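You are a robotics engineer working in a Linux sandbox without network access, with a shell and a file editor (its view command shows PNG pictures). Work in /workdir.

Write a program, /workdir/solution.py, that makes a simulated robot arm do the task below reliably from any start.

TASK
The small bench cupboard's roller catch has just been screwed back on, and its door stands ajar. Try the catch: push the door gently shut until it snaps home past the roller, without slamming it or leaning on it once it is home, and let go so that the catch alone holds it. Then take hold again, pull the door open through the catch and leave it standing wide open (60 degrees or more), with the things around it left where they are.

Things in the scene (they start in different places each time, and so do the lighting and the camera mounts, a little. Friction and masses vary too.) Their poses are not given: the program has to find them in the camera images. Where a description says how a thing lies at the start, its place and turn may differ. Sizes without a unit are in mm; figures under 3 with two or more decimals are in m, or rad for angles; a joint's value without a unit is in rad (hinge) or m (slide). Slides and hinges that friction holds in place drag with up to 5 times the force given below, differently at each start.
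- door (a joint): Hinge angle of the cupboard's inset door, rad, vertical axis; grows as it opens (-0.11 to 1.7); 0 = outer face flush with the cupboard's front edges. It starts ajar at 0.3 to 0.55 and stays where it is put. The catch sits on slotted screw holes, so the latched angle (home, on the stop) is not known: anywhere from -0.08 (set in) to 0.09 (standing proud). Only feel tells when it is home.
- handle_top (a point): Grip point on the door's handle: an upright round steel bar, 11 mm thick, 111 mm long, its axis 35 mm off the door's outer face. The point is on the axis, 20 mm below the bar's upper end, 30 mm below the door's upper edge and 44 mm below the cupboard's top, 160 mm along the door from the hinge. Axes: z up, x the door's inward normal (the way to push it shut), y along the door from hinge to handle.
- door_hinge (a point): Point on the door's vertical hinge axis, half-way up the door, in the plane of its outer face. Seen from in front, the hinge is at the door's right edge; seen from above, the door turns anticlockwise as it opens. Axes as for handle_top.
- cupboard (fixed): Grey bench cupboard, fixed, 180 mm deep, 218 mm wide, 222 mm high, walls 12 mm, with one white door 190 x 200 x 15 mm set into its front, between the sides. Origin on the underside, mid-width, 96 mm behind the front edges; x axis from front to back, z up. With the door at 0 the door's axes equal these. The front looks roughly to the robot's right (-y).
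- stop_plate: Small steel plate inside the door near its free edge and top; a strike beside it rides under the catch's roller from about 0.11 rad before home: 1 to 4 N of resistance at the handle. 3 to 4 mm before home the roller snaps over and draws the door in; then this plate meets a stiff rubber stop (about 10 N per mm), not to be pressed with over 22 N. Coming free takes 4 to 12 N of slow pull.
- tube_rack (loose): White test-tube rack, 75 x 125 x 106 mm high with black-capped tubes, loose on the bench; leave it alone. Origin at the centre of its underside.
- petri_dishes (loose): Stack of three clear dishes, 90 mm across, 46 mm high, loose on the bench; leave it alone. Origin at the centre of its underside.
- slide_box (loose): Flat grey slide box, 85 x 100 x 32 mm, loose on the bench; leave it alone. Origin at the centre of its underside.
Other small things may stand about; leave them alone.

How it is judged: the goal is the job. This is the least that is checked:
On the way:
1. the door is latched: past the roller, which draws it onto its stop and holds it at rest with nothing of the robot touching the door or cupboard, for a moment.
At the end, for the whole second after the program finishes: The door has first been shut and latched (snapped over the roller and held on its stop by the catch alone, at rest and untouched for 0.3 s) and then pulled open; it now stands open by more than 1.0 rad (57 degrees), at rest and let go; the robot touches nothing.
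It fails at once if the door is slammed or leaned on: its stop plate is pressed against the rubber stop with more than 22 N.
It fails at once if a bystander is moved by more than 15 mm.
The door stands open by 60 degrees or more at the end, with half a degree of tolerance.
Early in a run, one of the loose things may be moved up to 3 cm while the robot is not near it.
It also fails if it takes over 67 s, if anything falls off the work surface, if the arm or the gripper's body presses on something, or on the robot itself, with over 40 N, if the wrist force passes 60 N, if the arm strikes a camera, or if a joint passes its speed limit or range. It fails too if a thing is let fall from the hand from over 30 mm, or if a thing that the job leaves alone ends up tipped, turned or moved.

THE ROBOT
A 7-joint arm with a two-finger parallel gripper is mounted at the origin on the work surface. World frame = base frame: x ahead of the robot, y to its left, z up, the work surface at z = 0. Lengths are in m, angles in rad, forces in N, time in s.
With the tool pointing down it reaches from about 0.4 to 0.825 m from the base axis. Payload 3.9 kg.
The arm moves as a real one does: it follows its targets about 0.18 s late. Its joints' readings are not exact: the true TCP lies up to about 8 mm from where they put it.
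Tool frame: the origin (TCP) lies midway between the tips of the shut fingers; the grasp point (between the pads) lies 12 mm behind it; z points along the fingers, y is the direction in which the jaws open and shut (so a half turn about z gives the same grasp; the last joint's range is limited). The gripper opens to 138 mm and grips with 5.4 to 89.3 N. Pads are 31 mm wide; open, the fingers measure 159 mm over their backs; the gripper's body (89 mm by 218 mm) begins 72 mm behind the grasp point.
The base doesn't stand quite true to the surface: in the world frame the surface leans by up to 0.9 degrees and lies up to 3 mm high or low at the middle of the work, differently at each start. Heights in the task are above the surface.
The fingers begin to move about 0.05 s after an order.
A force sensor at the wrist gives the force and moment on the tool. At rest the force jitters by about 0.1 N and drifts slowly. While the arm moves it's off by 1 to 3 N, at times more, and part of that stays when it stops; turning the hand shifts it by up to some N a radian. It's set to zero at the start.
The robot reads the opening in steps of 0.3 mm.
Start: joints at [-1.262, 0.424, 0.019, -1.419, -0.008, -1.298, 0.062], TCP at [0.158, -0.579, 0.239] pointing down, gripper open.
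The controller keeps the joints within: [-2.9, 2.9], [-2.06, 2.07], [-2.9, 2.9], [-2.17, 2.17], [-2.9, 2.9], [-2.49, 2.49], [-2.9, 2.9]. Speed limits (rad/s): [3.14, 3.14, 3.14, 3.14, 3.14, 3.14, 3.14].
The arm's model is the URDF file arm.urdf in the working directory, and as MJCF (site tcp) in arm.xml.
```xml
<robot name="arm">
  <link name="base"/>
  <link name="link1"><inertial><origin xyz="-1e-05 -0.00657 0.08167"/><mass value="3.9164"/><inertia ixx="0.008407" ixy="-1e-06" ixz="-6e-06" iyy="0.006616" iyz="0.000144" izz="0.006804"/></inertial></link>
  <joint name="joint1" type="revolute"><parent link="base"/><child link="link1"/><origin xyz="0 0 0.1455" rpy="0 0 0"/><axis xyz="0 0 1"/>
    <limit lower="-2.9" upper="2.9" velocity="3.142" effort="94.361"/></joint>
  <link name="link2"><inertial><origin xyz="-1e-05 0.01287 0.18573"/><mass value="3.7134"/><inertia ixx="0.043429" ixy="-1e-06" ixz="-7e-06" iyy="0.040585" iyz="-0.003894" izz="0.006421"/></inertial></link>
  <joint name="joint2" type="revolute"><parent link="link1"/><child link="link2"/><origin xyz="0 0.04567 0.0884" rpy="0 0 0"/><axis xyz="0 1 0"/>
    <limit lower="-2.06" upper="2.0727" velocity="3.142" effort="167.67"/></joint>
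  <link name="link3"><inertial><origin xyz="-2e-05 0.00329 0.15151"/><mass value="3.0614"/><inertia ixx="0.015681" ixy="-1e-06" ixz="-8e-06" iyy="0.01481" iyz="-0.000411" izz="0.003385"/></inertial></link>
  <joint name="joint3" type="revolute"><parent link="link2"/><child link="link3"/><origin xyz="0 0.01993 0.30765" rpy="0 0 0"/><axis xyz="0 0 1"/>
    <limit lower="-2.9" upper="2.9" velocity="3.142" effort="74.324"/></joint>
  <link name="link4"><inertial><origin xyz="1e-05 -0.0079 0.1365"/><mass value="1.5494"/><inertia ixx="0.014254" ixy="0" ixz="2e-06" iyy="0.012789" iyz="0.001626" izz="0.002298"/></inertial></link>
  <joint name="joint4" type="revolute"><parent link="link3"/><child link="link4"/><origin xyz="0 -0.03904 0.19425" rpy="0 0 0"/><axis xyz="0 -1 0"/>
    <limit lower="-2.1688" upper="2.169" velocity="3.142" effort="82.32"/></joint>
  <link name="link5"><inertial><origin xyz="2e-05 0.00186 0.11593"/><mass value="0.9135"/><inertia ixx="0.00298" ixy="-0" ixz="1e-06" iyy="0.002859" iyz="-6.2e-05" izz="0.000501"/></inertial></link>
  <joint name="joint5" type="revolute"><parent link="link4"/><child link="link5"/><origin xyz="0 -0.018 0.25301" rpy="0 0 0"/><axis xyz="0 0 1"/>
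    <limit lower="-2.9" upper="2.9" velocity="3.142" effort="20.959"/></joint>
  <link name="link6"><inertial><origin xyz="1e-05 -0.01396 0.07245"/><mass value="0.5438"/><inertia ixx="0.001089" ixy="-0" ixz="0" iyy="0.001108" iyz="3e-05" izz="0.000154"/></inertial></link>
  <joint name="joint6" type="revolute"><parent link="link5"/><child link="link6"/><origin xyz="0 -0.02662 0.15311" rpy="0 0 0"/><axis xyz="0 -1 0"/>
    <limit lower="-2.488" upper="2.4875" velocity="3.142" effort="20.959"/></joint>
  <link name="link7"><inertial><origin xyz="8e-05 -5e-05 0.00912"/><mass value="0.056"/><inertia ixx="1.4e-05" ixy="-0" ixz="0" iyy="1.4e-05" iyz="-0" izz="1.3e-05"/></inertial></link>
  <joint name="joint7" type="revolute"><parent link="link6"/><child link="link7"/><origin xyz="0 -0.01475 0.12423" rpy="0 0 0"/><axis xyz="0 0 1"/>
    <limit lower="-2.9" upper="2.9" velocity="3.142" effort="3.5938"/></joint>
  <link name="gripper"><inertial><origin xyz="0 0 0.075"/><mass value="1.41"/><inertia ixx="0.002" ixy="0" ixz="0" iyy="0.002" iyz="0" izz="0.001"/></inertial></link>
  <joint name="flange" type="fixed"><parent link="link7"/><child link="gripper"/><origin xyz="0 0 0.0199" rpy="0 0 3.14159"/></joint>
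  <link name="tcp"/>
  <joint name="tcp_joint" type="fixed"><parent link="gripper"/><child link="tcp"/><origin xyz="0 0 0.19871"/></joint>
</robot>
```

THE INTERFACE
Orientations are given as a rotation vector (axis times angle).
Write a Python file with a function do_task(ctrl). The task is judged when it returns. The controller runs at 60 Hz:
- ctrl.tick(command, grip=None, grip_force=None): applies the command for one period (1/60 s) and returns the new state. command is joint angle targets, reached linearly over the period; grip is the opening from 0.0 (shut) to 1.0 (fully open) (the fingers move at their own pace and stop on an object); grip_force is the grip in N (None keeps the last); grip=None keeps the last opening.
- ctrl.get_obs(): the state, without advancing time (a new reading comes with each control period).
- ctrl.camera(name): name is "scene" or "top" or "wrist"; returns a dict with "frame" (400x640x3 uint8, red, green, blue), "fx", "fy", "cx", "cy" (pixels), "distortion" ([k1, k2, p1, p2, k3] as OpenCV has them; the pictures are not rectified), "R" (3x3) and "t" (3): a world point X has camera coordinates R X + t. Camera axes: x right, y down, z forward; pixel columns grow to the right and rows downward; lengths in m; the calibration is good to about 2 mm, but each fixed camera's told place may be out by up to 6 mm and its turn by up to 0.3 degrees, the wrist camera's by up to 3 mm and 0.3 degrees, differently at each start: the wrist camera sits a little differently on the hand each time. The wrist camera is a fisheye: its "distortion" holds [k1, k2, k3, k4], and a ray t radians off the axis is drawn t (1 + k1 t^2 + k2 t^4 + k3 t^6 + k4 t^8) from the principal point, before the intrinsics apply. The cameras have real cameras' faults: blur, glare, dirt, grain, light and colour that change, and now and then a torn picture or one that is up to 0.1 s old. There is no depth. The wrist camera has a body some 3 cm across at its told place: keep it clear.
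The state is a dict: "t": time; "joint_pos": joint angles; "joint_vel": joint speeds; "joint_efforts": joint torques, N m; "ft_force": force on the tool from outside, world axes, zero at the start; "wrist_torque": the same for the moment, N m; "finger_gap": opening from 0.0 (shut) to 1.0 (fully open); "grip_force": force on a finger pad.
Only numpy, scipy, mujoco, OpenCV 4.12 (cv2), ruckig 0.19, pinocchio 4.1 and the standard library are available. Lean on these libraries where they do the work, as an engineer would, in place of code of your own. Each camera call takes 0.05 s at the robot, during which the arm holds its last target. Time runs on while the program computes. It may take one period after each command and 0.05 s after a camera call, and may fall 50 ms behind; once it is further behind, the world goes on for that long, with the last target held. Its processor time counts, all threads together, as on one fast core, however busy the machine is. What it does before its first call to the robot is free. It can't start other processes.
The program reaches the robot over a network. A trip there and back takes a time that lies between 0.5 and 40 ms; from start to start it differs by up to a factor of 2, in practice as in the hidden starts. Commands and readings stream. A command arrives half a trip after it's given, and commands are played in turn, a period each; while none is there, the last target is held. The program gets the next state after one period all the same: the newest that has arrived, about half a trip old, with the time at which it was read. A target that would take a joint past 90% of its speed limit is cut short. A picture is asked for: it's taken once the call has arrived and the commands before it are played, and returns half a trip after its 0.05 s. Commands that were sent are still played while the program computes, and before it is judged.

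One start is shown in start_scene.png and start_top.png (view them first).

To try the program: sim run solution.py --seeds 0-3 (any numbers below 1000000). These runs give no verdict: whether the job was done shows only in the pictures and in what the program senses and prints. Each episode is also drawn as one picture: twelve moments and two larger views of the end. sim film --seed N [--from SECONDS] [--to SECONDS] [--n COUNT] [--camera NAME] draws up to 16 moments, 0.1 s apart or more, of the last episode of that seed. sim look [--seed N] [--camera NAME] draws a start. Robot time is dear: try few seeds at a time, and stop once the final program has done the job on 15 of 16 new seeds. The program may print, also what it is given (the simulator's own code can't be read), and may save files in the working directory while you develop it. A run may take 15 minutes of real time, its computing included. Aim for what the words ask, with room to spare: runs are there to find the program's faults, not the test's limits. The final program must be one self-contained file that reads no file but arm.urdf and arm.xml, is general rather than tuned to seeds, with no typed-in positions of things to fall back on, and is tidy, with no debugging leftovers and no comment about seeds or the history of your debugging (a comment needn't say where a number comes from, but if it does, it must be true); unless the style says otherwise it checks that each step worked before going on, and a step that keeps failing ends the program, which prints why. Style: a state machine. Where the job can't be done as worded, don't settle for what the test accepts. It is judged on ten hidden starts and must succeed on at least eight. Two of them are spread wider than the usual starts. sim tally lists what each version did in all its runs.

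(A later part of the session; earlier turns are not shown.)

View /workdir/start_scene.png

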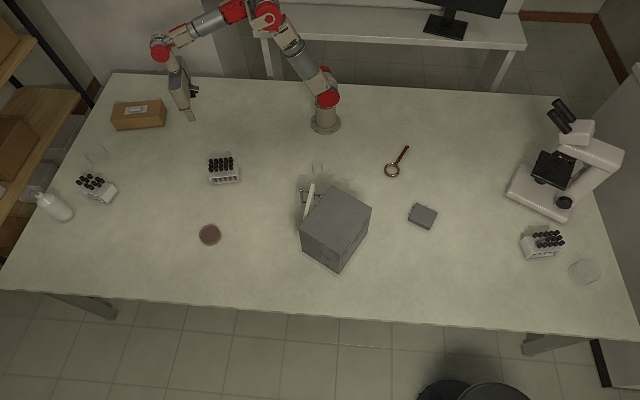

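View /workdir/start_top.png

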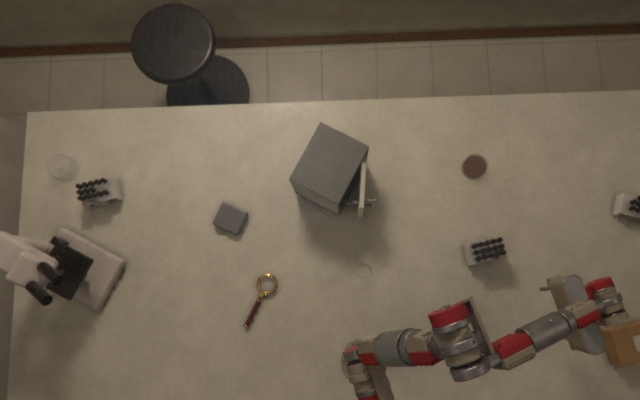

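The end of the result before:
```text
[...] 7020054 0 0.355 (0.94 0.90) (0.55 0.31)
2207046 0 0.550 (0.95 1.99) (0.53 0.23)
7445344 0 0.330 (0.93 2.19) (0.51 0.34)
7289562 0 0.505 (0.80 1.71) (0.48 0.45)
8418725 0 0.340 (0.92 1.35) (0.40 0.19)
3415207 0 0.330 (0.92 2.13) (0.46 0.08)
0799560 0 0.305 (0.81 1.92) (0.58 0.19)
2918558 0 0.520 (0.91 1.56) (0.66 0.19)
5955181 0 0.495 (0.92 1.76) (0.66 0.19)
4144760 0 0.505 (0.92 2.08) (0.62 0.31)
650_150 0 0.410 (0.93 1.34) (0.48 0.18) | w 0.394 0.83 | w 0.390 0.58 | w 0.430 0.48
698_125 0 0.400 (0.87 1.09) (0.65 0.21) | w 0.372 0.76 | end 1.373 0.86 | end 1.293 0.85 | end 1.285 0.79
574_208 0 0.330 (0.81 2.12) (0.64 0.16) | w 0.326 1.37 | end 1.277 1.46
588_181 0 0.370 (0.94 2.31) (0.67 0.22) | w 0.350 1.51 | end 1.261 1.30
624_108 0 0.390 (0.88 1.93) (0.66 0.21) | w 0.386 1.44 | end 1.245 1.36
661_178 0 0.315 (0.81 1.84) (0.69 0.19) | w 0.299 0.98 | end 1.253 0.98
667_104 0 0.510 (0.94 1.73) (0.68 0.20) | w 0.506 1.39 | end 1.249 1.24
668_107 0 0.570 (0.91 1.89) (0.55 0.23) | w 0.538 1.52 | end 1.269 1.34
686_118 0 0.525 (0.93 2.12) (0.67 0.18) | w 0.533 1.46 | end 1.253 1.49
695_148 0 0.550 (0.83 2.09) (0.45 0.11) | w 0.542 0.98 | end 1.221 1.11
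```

```bash
cd /workdir; cat solution.py
```

```bash
cd /workdir; sim run solution.py --seeds 101,104
```

```text
"""Try a cupboard's roller catch: shut the door, let go, then pull it wide open.

The fixed cameras find the cupboard, the wrist camera refines it in the arm's
own coordinates, and the wrist force tells when the door is home. The hand
points down and holds the top of the handle with its jaws along the door.
"""
from collections import Counter, deque
from dataclasses import dataclass, replace

import cv2
import mujoco
import numpy as np
from ruckig import InputParameter, Ruckig, Synchronization, Trajectory
from scipy.optimize import least_squares

DT = 1 / 60
MAX_TRIES = 3
MAX_JOINT_SPEED = 2.5  # rad/s

# Cupboard frame: origin on the hinge axis at bench height, x to the back, y towards the handle.
BODY_X, BODY_Y, BODY_TOP = (0.0, 0.180), (-0.014, 0.204), 0.222
# Door frame: the cupboard frame turned by the door angle.
DOOR_WIDTH, DOOR_THICKNESS, DOOR_TOP = 0.190, 0.015, 0.208
HANDLE_BAR = 0.011
HOME_RANGE, AJAR_RANGE = (-0.08, 0.09), (0.3, 0.55)
# TCP in the door frame when holding the handle: 5 mm outboard of the bar's axis, so that the
# fingers clear the cupboard's top even when the door is set in.
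GRIP_XY, GRIP_Z = np.array([-0.040, 0.160]), 0.168
CLEAR_Z = 0.26  # the fingers pass over the cupboard at this height
# TCP places in the door frame from which the wrist camera sees the whole top; one for each try.
VIEWPOINTS = [(x, 0.225, CLEAR_Z) for x in (0.01, -0.02, 0.04)]

MIN_EDGE_SHARE, MIN_DOOR_SCORE = 0.45, 0.45  # for a picture to be trusted

FULL_GAP, OPEN_GAP = 0.138, 0.045
TOUCH_GRIP, LIGHT_GRIP, FIRM_GRIP = 6.0, 12.0, 40.0  # N

SHUT_SPEED, CREEP_SPEED, PULL_SPEED, OPEN_SPEED = 0.12, 0.026, 0.05, 0.25  # rad/s of the door
ANGLE_DOUBT = 0.06  # how far the hand's idea of the door angle may be out
ROLLER_SPAN, ROLLER_FORCE = 0.11, 4.0  # rad before home, and N at most
OPEN_ANGLE, LEAST_OPEN = np.radians(72), np.radians(64)


class StepFailed(Exception):
    """A step's check did not pass; `resume` names the state to try again from, if any."""

    def __init__(self, why, resume=None):
        super().__init__(why)
        self.resume = resume


def rot2(angle):
    c, s = np.cos(angle), np.sin(angle)
    return np.array([[c, -s], [s, c]])


def line(a, b, count=16):
    """Evenly spaced points between a and b, without the ends."""
    return np.linspace(a, b, count + 2)[1:-1]


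# ---------------------------------------------------------------- vision

@dataclass
class Cupboard:
    """Foot of the hinge axis, the cupboard's heading, and the door angle."""
    x: float
    y: float
    z: float
    yaw: float
    door: float

    def __str__(self):
        return (f"hinge at ({self.x:.3f}, {self.y:.3f}, {self.z:.3f}), "
                f"yaw {self.yaw:.3f}, door {self.door:.3f}")

    def to_world(self, points, angle=0.0):
        """World positions of points given in the frame of a door standing at `angle`."""
        points = np.asarray(points, float)
        xy = points[..., :2] @ rot2(self.yaw + angle).T + (self.x, self.y)
        return np.concatenate([xy, points[..., 2:] + self.z], axis=-1)


TOP_CORNERS = [(BODY_X[i], BODY_Y[j], BODY_TOP) for i, j in ((0, 0), (0, 1), (1, 1), (1, 0))]
TOP_EDGES = np.array([line(TOP_CORNERS[i - 1], TOP_CORNERS[i]) for i in range(4)])
# Four lines along the door's upper edge: 3 mm to either side of its outer and its inner face.
DOOR_LINES = np.array([line((x, 0.07, DOOR_TOP), (x, DOOR_WIDTH, DOOR_TOP))
                       for x in (-0.003, 0.003, DOOR_THICKNESS - 0.003, DOOR_THICKNESS + 0.003)])


class View:
    """A camera's picture with its calibration; the median of three drops torn frames."""

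    def __init__(self, ctrl, name):
        shots = [ctrl.camera(name) for _ in range(3)]
        shot = shots[-1]
        self.lens = cv2.fisheye if name == "wrist" else cv2
        self.R, self.t = np.array(shot["R"]), np.array(shot["t"])
        self.K = np.array([[shot["fx"], 0, shot["cx"]], [0, shot["fy"], shot["cy"]], [0, 0, 1]])
        self.distortion = np.array(shot["distortion"], float)
        a, b, c = (s["frame"] for s in shots)
        median = np.maximum(np.minimum(a, b), np.minimum(np.maximum(a, b), c))
        self.image = cv2.GaussianBlur(median.astype(np.float32) + 10, (0, 0), 0.8)

    def project(self, points):
        local = (points.reshape(-1, 3) @ self.R.T + self.t)[:, None]
        pixels = self.lens.projectPoints(local, np.zeros(3), np.zeros(3), self.K, self.distortion)
        return pixels[0].reshape(points.shape[:-1] + (2,))

    def sample(self, pixels):
        return cv2.remap(self.image, pixels.astype(np.float32), None, cv2.INTER_LINEAR,
                         borderMode=cv2.BORDER_REPLICATE)


def search_top(views):
    """The two likeliest poses of the cupboard's top, a rectangle, in the arm's workspace."""
    cell, size = 0.004, 240
    ticks = (np.arange(size) - (size - 1) / 2) * cell
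    grid = np.stack(np.meshgrid(ticks, ticks), axis=-1)
    middle = np.array([0.6, 0.0])  # of the arm's reach, straight ahead
    plane = np.dstack([grid + middle, np.full((size, size), BODY_TOP)])
    plans = [np.log(view.sample(view.project(plane))) for view in views]
    half_x, half_y = (round(np.ptp(span) / cell / 2) for span in (BODY_X, BODY_Y))

    def outline_score(image):
        gx = np.linalg.norm(cv2.Sobel(image, -1, 1, 0, scale=1 / 8), axis=2)
        gy = np.linalg.norm(cv2.Sobel(image, -1, 0, 1, scale=1 / 8), axis=2)
        ends = cv2.blur(np.maximum(gx - gy, 0) / (gx + 0.04), (1, 2 * half_y - 3))
        sides = cv2.blur(np.maximum(gy - gx, 0) / (gy + 0.04), (2 * half_x - 3, 1))
        edges = [np.roll(ends, half_x, 1), np.roll(ends, -half_x, 1),
                 np.roll(sides, half_y, 0), np.roll(sides, -half_y, 0)]
        score = np.mean(np.sqrt(np.maximum(edges, 0)), axis=0) ** 2
        # The dilation lets cameras whose calibrations disagree vote for the same place.
        return cv2.dilate(score, np.ones((5, 5))) + 0.2 * score

    candidates = []
    for degrees in np.arange(20, 161, 2.5):  # the front looks roughly to -y
        turn = cv2.getRotationMatrix2D(((size - 1) / 2,) * 2, degrees, 1)
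        score = sum(outline_score(cv2.warpAffine(plan, turn, (size, size),
                                                 borderMode=cv2.BORDER_REPLICATE))
                    for plan in plans)
        best = np.unravel_index(np.argmax(score), score.shape)
        yaw = np.radians(degrees)
        hinge = middle + rot2(yaw) @ (grid[best] - (np.mean(BODY_X), np.mean(BODY_Y)))
        candidates.append((score[best], Cupboard(*hinge, 0.0, yaw, 0.0)))
    ranked = [pose for _, pose in sorted(candidates, key=lambda candidate: -candidate[0])]
    return ranked[0], next(pose for pose in ranked if abs(pose.yaw - ranked[0].yaw) > 0.5)


def fit_top(view, cupboard, fields, reaches):
    """Fit `fields` of the pose to the top's edges, looking `reaches` pixels to either side.

    Returns the pose and the share of edge points that agree with it.
    """
    def posed(values):
        return replace(cupboard, **dict(zip(fields, values)))

    values = [getattr(cupboard, field) for field in fields]
    for reach in reaches:
        pixels = view.project(posed(values).to_world(TOP_EDGES))
        normals = (np.gradient(pixels, axis=1)[..., ::-1] * (1, -1)).reshape(-1, 1, 2)
        normals /= np.linalg.norm(normals, axis=-1, keepdims=True)
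        offsets = np.arange(-reach, reach + 0.1, 0.25)
        probes = pixels.reshape(-1, 1, 2) + offsets[:, None] * normals
        left, right = view.sample(probes - normals), view.sample(probes + normals)
        step = np.linalg.norm(left - right, axis=-1)
        peak = step.argmax(axis=1)
        contrast = step.max(axis=1) / left.mean(axis=(1, 2))
        weights = contrast / (contrast + 0.08) * ((peak > 0) & (peak < len(offsets) - 1))
        hits = probes[np.arange(len(peak)), peak]

        def misses(trial):
            model = view.project(posed(trial).to_world(TOP_EDGES)).reshape(-1, 2)
            return np.sum((model - hits) * normals[:, 0], axis=1)

        values = least_squares(lambda trial: weights * misses(trial), values,
                               loss="cauchy", f_scale=0.5, max_nfev=12).x
    return posed(values), np.mean((np.abs(misses(values)) < 1.2) & (weights > 0))


def door_cues(view, cupboard, angles):
    """For each door angle: how well the door's upper edge shows as a strip with two sharp
    borders, and as a bright one. In the hand's shadow only the first holds."""
    pixels = view.project(np.array([cupboard.to_world(DOOR_LINES, angle) for angle in angles]))
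    light = np.log(view.sample(pixels.reshape(len(angles), -1, 2)))
    light = light.reshape(len(angles), len(DOOR_LINES), -1, 4, 3).mean(axis=3)
    steps = np.diff(light, axis=1)

    def both(a, b):
        return np.minimum(a, b) + (a + b) / 2

    size = np.sqrt(np.mean(steps ** 2, axis=-1))
    outer, middle, inner = np.mean(size / (size + 0.05), axis=-1).T
    rise, _, fall = np.mean(np.tanh(steps.mean(axis=-1) / 0.2), axis=-1).T
    return both(outer, inner) - middle, both(rise, -fall) / 2


def fit_fixed(views, rough):
    """Refine a rough pose in each fixed camera and average. Returns the pose, the share of
    the top's edges that were seen, and the door's score."""
    poses, shares = zip(*(fit_top(view, rough, ("x", "y", "yaw"), (4, 2, 2)) for view in views))
    angles = np.arange(AJAR_RANGE[0] - 0.08, AJAR_RANGE[1] + 0.12, 0.005)
    scores = np.mean([sum(door_cues(view, pose, angles)) for view, pose in zip(views, poses)], axis=0)
    x, y, yaw = np.mean([(pose.x, pose.y, pose.yaw) for pose in poses], axis=0)
    return Cupboard(x, y, 0.0, yaw, angles[scores.argmax()]), np.mean(shares), scores.max()


def fit_door(view, cupboard, doubt):
    """The door angle in a wrist picture, within about `doubt` of the known one, and its score."""
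    offsets = np.arange(-2 * doubt, 2 * doubt, 0.004)
    borders, _ = door_cues(view, cupboard, cupboard.door + offsets)
    best = np.argmax(borders - 0.3 * (offsets / doubt) ** 2)
    return cupboard.door + offsets[best], borders[best]


# ---------------------------------------------------------------- arm

def profile(start, goal, speed, acceleration):
    """Jerk-limited positions from rest at `start` to rest at `goal`, one per period."""
    start, goal, speed, acceleration = np.atleast_1d(start, goal, speed, acceleration)
    request = InputParameter(len(start))
    request.current_position, request.target_position = start.tolist(), goal.tolist()
    request.max_velocity, request.max_acceleration = speed.tolist(), acceleration.tolist()
    request.max_jerk = (4.0 * acceleration).tolist()
    request.synchronization = Synchronization.Phase
    path = Trajectory(len(start))
    Ruckig(len(start)).calculate(request, path)
    for t in np.arange(DT, path.duration + DT, DT):
        yield np.array(path.at_time(min(t, path.duration))[0])


class Arm:
    """Moves the downward-pointing hand by position and yaw, and reads the force on it."""

    def __init__(self, ctrl):
        self.ctrl = ctrl
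        self.model = mujoco.MjModel.from_xml_path("arm.xml")
        self.data = mujoco.MjData(self.model)
        self.obs = ctrl.get_obs()
        self.joints = np.array(self.obs["joint_pos"])
        self.target, turn = self.forward(self.joints)
        self.tcp, self.turn = self.target, turn
        self.yaw = np.arctan2(turn[1, 0], turn[0, 0])
        self.grip, self.grip_force = 1.0, TOUCH_GRIP
        # The sensor's offset has a part fixed in the world and a part that turns with the hand.
        self.world_bias, self.hand_bias = np.zeros(3), np.zeros(2)
        self.forces = deque([np.zeros(3)], maxlen=5)

    def forward(self, joints):
        self.data.qpos[:] = joints
        mujoco.mj_kinematics(self.model, self.data)
        return self.data.site_xpos[0].copy(), self.data.site_xmat[0].reshape(3, 3).copy()

    def inverse(self, position, yaw):
        """Damped Newton steps from the last solution; joint 3 stays where it is."""
        c, s = np.cos(yaw), np.sin(yaw)
        wanted = np.array([[c, s, 0], [s, -c, 0], [0, 0, -1]])
        joints, jacobian = self.joints.copy(), np.zeros((6, 7))
        for _ in range(3):
            at, turn = self.forward(joints)
            mujoco.mj_comPos(self.model, self.data)
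            mujoco.mj_jacSite(self.model, self.data, jacobian[:3], jacobian[3:], 0)
            jacobian[:, 2] = 0
            error = np.r_[position - at, cv2.Rodrigues(wanted @ turn.T)[0].ravel()]
            joints += jacobian.T @ np.linalg.solve(jacobian @ jacobian.T + 1e-5 * np.eye(6), error)
        low, high = self.model.jnt_range.T
        if (np.linalg.norm(error) > 0.002 or np.any((joints < low + 0.02) | (joints > high - 0.02))
                or np.abs(joints - self.joints).max() > MAX_JOINT_SPEED * DT):
            raise StepFailed(f"{np.round(position, 3)} is out of the arm's reach")
        return joints

    def step(self, position, yaw):
        self.joints = self.inverse(position, yaw)
        self.target, self.yaw = np.array(position), yaw
        self.obs = self.ctrl.tick(self.joints, self.grip, self.grip_force)
        self.tcp, self.turn = self.forward(self.obs["joint_pos"])
        self.forces.append(self.obs["ft_force"] - self.world_bias - self.turn[:, :2] @ self.hand_bias)

    @property
    def force(self):
        return np.mean(self.forces, axis=0)

    @property
    def gap(self):
        return self.obs["finger_gap"] * FULL_GAP

    def set_jaws(self, gap, force):
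        self.grip, self.grip_force = gap / FULL_GAP, force

    def wait(self, seconds):
        for _ in range(round(seconds / DT)):
            self.step(self.target, self.yaw)

    def settle(self):
        """Wait until the hand has stayed at its target for a moment, or for 2 s."""
        still = 0.0
        for _ in range(round(2.0 / DT)):
            self.step(self.target, self.yaw)
            still = still + DT if np.linalg.norm(self.tcp - self.target) < 0.0007 else 0.0
            if still > 0.2:
                return

    def move(self, position, yaw, speed=0.35, max_force=np.inf):
        """Move along an arc about the base. Stops and returns False if the force passes the limit."""
        def polar(p, heading):
            return np.hypot(p[0], p[1]), np.arctan2(p[1], p[0]), p[2], heading

        for radius, bearing, z, heading in profile(polar(self.target, self.yaw), polar(position, yaw),
                                                   [speed, 2 * speed, speed, 1.2],
                                                   [0.6, 1.0, 0.6, 2.5]):
            self.step([radius * np.cos(bearing), radius * np.sin(bearing), z], heading)
            if np.linalg.norm(self.force) > max_force:
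                return False
        return True

    def read_at_rest(self):
        """The raw force, averaged, and the hand's x and y axes."""
        readings = []
        for _ in range(15):
            self.step(self.target, self.yaw)
            readings.append(self.obs["ft_force"])
        return np.mean(readings, axis=0), self.turn[:, :2]

    def tare(self, other=None):
        """Zero the force. A reading taken at another yaw also gives the part that turns."""
        force, axes = self.read_at_rest()
        if other is not None:
            self.hand_bias = np.linalg.lstsq(axes - other[1], force - other[0], rcond=None)[0]
        self.world_bias = force - axes @ self.hand_bias
        self.forces.extend([np.zeros(3)] * self.forces.maxlen)


class DoorHand:
    """Carries the hand round the hinge, giving way to forces that do not turn the door."""

    CREEP = 0.00012  # m/s per N
    SPRING = 0.00010  # m per N
    DEADBAND = 0.7  # N
    MAX_FORCE = 35.0  # N

    def __init__(self, arm, cupboard):
        self.arm, self.cupboard = arm, cupboard
        self.angle = cupboard.door
        self.grip = np.r_[GRIP_XY, GRIP_Z]
        self.load = np.zeros(2)  # away from the hinge, and up
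        # Of the two equal grasps, take the one that keeps the last joint nearer mid-range.
        bearing = np.arctan2(self.position[1], self.position[0])
        self.half_turn = -np.pi if cupboard.yaw + OPEN_ANGLE / 2 - bearing > np.pi / 2 else 0.0

    @property
    def yaw(self):
        """The hand's yaw: jaws along the door."""
        return self.cupboard.yaw + self.angle + self.half_turn

    @property
    def position(self):
        return self.cupboard.to_world(self.grip, self.angle)

    @property
    def radius(self):
        return np.hypot(*self.grip[:2])

    @property
    def axes(self):
        """Columns: away from the hinge, and the way the door opens."""
        return rot2(self.cupboard.yaw + self.angle + np.arctan2(self.grip[1], self.grip[0]))

    @property
    def reached(self):
        """The door angle at which the hand really is; the arm lags and yields to force."""
        return self.angle + self.axes[:, 1] @ (self.arm.tcp - self.position)[:2] / self.radius

    @property
    def push(self):
        """The force with which the hand pushes the door shut; negative when it pulls."""
        return self.axes[:, 1] @ self.arm.force[:2]

    def step(self, angle):
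        force = self.arm.force
        if np.linalg.norm(force) > self.MAX_FORCE:
            raise StepFailed(f"the door binds, with {np.linalg.norm(force):.0f} N on the hand")
        load = np.array([self.axes[:, 0] @ force[:2], force[2]])
        load -= np.clip(load, -self.DEADBAND, self.DEADBAND)
        outward, upward = self.CREEP * DT * load + self.SPRING * (load - self.load)
        self.load = load
        self.grip[:2] *= 1 + outward / self.radius
        self.grip[2] += upward
        self.angle = angle
        self.arm.step(self.position, self.yaw)

    def hold(self, seconds):
        for _ in range(round(seconds / DT)):
            self.step(self.angle)

    def swing(self, goal, speed):
        """Turn the door towards `goal`, yielding the push after each period."""
        for (angle,) in profile(self.angle, goal, speed, 0.3):
            self.step(angle)
            yield self.push

    def unload(self):
        """Back off until the hand no longer pushes or pulls, so it won't spring when it opens."""
        way = np.sign(self.push)
        for _ in range(round(1.0 / DT)):
            if way * self.push < 1.0:
                return
            self.step(self.angle + way * 0.06 * DT)

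    def close(self, force):
        """Centre the jaws on the bar with a touch, then grip. True if they hold the bar."""
        self.arm.tare()
        self.arm.set_jaws(0.0, TOUCH_GRIP)
        self.hold(0.9)
        self.arm.set_jaws(0.0, force)
        self.hold(0.3)
        return self.holds_bar()

    def holds_bar(self):
        return abs(self.arm.gap - HANDLE_BAR) < 0.004

    def release(self):
        """Open the jaws without jolting the door. True once they are clear of the bar."""
        self.unload()
        self.arm.set_jaws(OPEN_GAP, LIGHT_GRIP)
        self.hold(0.6)
        return self.arm.gap > OPEN_GAP - 0.005

    def go_to(self, angle):
        """Move the open hand to the grip point of a door standing at `angle`."""
        self.angle, self.grip[2] = angle, GRIP_Z
        self.arm.move(self.position, self.yaw, speed=0.03)
        self.arm.settle()


# ---------------------------------------------------------------- the job

class CatchTrial:
    """State machine: each state does one step, checks it, and returns the next state."""

    def __init__(self, ctrl):
        self.ctrl = ctrl
        self.arm = Arm(ctrl)
        self.start = self.arm.target, self.arm.yaw
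        self.failures = Counter()
        self.cupboard = None
        self.hand = None
        self.survey_reading = None  # of the force sensor
        self.drag = 0.0  # the hinge's friction, N at the handle
        self.home = None  # door angle on the stop
        self.tried = False  # the catch has held the door, and let it come free

    def run(self):
        state = self.locate
        while state is not None:
            try:
                state = state()
            except StepFailed as failure:
                self.failures[state] += 1
                self.say(f"{state.__name__} failed: {failure}")
                if failure.resume is None or self.failures[state] >= MAX_TRIES:
                    self.say("giving up")
                    self.arm.set_jaws(OPEN_GAP, LIGHT_GRIP)
                    self.ctrl.tick(self.arm.joints, self.arm.grip, self.arm.grip_force)
                    return
                state = failure.resume

    def say(self, text):
        print(f"[{self.ctrl.get_obs()['t']:4.1f} s] {text}")

    def lift(self):
        arm = self.arm
        arm.set_jaws(OPEN_GAP, LIGHT_GRIP)
        arm.move([*arm.target[:2], self.cupboard.z + CLEAR_Z], arm.yaw, speed=0.15)

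    def look_along_door(self, attempt):
        """Take a wrist picture from beyond the door's free edge, looking towards the hinge."""
        arm, cupboard = self.arm, self.cupboard
        self.lift()
        arm.move(cupboard.to_world(VIEWPOINTS[attempt], cupboard.door),
                 cupboard.yaw + cupboard.door - np.pi / 2)
        arm.settle()
        self.survey_reading = arm.read_at_rest()
        return View(self.ctrl, "wrist")

    def locate(self):
        """Find the cupboard and its door in the fixed cameras."""
        views = [View(self.ctrl, name) for name in ("top", "scene")]
        pose, share, score = max((fit_fixed(views, rough) for rough in search_top(views)),
                                 key=lambda fit: fit[1] + 0.3 * fit[2])
        if share < MIN_EDGE_SHARE or score < MIN_DOOR_SCORE:
            raise StepFailed(f"no cupboard seen (fit {share:.2f}, {score:.2f})", self.locate)
        self.cupboard = pose
        self.say(f"fixed cameras: {pose} (fit {share:.2f}, {score:.2f})")
        return self.survey

    def survey(self):
        """Refine the pose and the door angle with the wrist camera."""
        known = self.cupboard
        view = self.look_along_door(self.failures[self.survey])
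        pose, _ = fit_top(view, known, ("x", "y", "yaw"), (12, 8))
        pose, share = fit_top(view, pose, ("x", "y", "z", "yaw"), (6, 4, 3))
        angle, score = fit_door(view, pose, ANGLE_DOUBT)
        shift = np.linalg.norm([pose.x - known.x, pose.y - known.y, pose.z - known.z])
        if share < MIN_EDGE_SHARE or score < MIN_DOOR_SCORE or shift > 0.035:
            raise StepFailed(f"the wrist picture does not match (fit {share:.2f}, {score:.2f}, "
                             f"{shift * 1000:.0f} mm off)", self.survey)
        self.cupboard = replace(pose, door=angle)
        self.say(f"wrist camera: {self.cupboard} (fit {share:.2f}, {score:.2f})")
        return self.take_hold

    def take_hold(self):
        """Lower the open fingers round the handle and grip it."""
        arm = self.arm
        hand = self.hand = DoorHand(arm, self.cupboard)
        arm.move([*hand.position[:2], self.cupboard.z + BODY_TOP + 0.012], hand.yaw)
        arm.settle()
        arm.tare(self.survey_reading)
        if not arm.move(hand.position, hand.yaw, speed=0.05, max_force=7.0):
            raise StepFailed("the fingers met something on the way down", self.stand_back)
        arm.settle()
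        if not hand.close(LIGHT_GRIP):
            hand.release()
            raise StepFailed("the jaws missed the handle", self.stand_back)
        return self.swing_open if self.tried else self.swing_to

    def stand_back(self):
        """Lift clear and move out of the fixed cameras' way, to look afresh."""
        self.lift()
        position, yaw = self.start
        self.arm.move([*position[:2], CLEAR_Z], yaw)
        self.arm.settle()
        return self.locate

    def swing_to(self):
        """Swing the door to just short of the roller, and feel the hinge's drag on the way."""
        pushes = [0.0]
        for push in self.hand.swing(HOME_RANGE[1] + ROLLER_SPAN, SHUT_SPEED):
            pushes.append(push)
            if push > 12.0:
                raise StepFailed("something blocks the door")
        self.drag = np.clip(np.median(pushes), 0.0, 3.0)
        return self.latch

    def latch(self):
        """Creep over the roller until the door is felt to rest on its stop.

        When the roller snaps over, the push drops and the hand leaps ahead; if it then makes
        no more headway, a light push means home. Without that sign, it takes a push greater
        than the roller can resist.
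        """
        hand = self.hand
        window = 0.4  # s
        angles, pushes = (deque(maxlen=round(window / DT)) for _ in range(2))
        snap_angle = np.inf
        for push in hand.swing(HOME_RANGE[0] - ANGLE_DOUBT - 0.04, CREEP_SPEED):
            angles.append(hand.reached)
            pushes.append(push)
            headway = (angles[0] - angles[-1]) * hand.radius
            if headway > CREEP_SPEED * window * hand.radius + 0.0015 and push < max(pushes) - 1.0:
                snap_angle = angles[-1]
            snapped = (snap_angle - angles[-1]) * hand.radius < 0.002
            enough = self.drag + (2.0 if snapped else ROLLER_FORCE + 1.5)
            if (headway < 0.0006 and push > enough) or push > self.drag + ROLLER_FORCE + 4.0:
                if angles[-1] > HOME_RANGE[1] + ANGLE_DOUBT:
                    hand.unload()
                    raise StepFailed("the door stopped short of the catch", self.latch)
                self.home = hand.reached
                self.say(f"home at {self.home:.3f} rad with a push of {push:.1f} N "
                         f"(drag {self.drag:.1f} N, snap {'felt' if snapped else 'not felt'})")
                return self.let_go
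        raise StepFailed("the door never met its stop")

    def let_go(self):
        """Leave the door to the catch, with the open fingers drawn back a little."""
        hand = self.hand
        if not hand.release():
            raise StepFailed("the jaws did not open", self.let_go)
        hand.go_to(self.home + 0.03)
        self.arm.wait(1.0)
        if np.linalg.norm(self.arm.force) > 3.0:
            raise StepFailed("the hand still touches something", self.let_go)
        return self.unlatch

    def unlatch(self):
        """Take hold again and pull through the catch; the pull shows that it was latched."""
        hand = self.hand
        hand.go_to(self.home)
        if not hand.close(FIRM_GRIP):
            hand.release()
            raise StepFailed("the jaws missed the handle", self.unlatch)
        pull = 0.0
        for push in hand.swing(self.home + ROLLER_SPAN + 0.02, PULL_SPEED):
            pull = max(pull, -push)
            if pull > 20.0:
                hand.unload()
                raise StepFailed("the catch does not come free")
        self.arm.set_jaws(0.0, LIGHT_GRIP)
        if pull < 2.5:
            raise StepFailed(f"the catch was not holding (pull {pull:.1f} N)", self.latch)
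        self.say(f"the catch held, and came free at {pull:.1f} N")
        self.tried = True
        return self.swing_open

    def swing_open(self):
        """Swing the door wide and let go of it."""
        hand = self.hand
        for push in hand.swing(OPEN_ANGLE, OPEN_SPEED):
            if push < -12.0:
                raise StepFailed("something blocks the door")
        hand.hold(0.6)
        self.cupboard = replace(self.cupboard, door=hand.reached)
        if not hand.release():
            raise StepFailed("the jaws did not open", self.swing_open)
        return self.inspect

    def inspect(self):
        """Lift clear and see that the door stands wide open."""
        view = self.look_along_door(self.failures[self.inspect])
        angle, score = fit_door(view, self.cupboard, 3 * ANGLE_DOUBT)
        if score < MIN_DOOR_SCORE:
            raise StepFailed("the door cannot be made out", self.inspect)
        if angle < LEAST_OPEN:
            self.cupboard = replace(self.cupboard, door=angle)
            raise StepFailed(f"the door is at only {np.degrees(angle):.0f} degrees", self.take_hold)
        self.say(f"done: the door stands open at {np.degrees(angle):.0f} degrees")
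        return None


def do_task(ctrl):
    CatchTrial(ctrl).run()
```

```text
seed 101: ran (44.63 s, 0.55 s of it while the program computed)
  peaks (forces smoothed over 0.04 s; joint_speed as a share of its limit): {'wrist_N': 11.4, 'joint_speed': 0.41}
  printed:
    [ 0.9 s] fixed cameras: hinge at (0.651, 0.047, 0.000), yaw 1.504, door 0.410 (fit 0.93, 1.34)
    [ 6.0 s] wrist camera: hinge at (0.651, 0.040, -0.002), yaw 1.510, door 0.374 (fit 0.75, 0.91)
    [22.8 s] home at 0.011 rad with a push of 3.1 N (drag 0.9 N, snap felt)
    [32.3 s] the catch held, and came free at 6.6 N
    [43.3 s] done: the door stands open at 72 degrees
seed 104: ran (46.0 s, 0.65 s of it while the program computed)
  peaks (forces smoothed over 0.04 s; joint_speed as a share of its limit): {'wrist_N': 10.85, 'joint_speed': 0.4}
  printed:
    [ 1.0 s] fixed cameras: hinge at (0.695, 0.057, 0.000), yaw 1.252, door 0.400 (fit 0.87, 1.09)
    [ 5.5 s] wrist camera: hinge at (0.699, 0.048, 0.000), yaw 1.251, door 0.384 (fit 0.78, 0.72)
    [23.2 s] home at 0.011 rad with a push of 6.3 N (drag 0.7 N, snap not felt)
    [33.7 s] the catch held, and came free at 7.2 N
    [44.7 s] done: the door stands open at 71 degrees
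seed 101 drawn, picture: /workdir/pics/film_56_101.png
seed 104 drawn, picture: /workdir/pics/film_56_104.png
2 run
```

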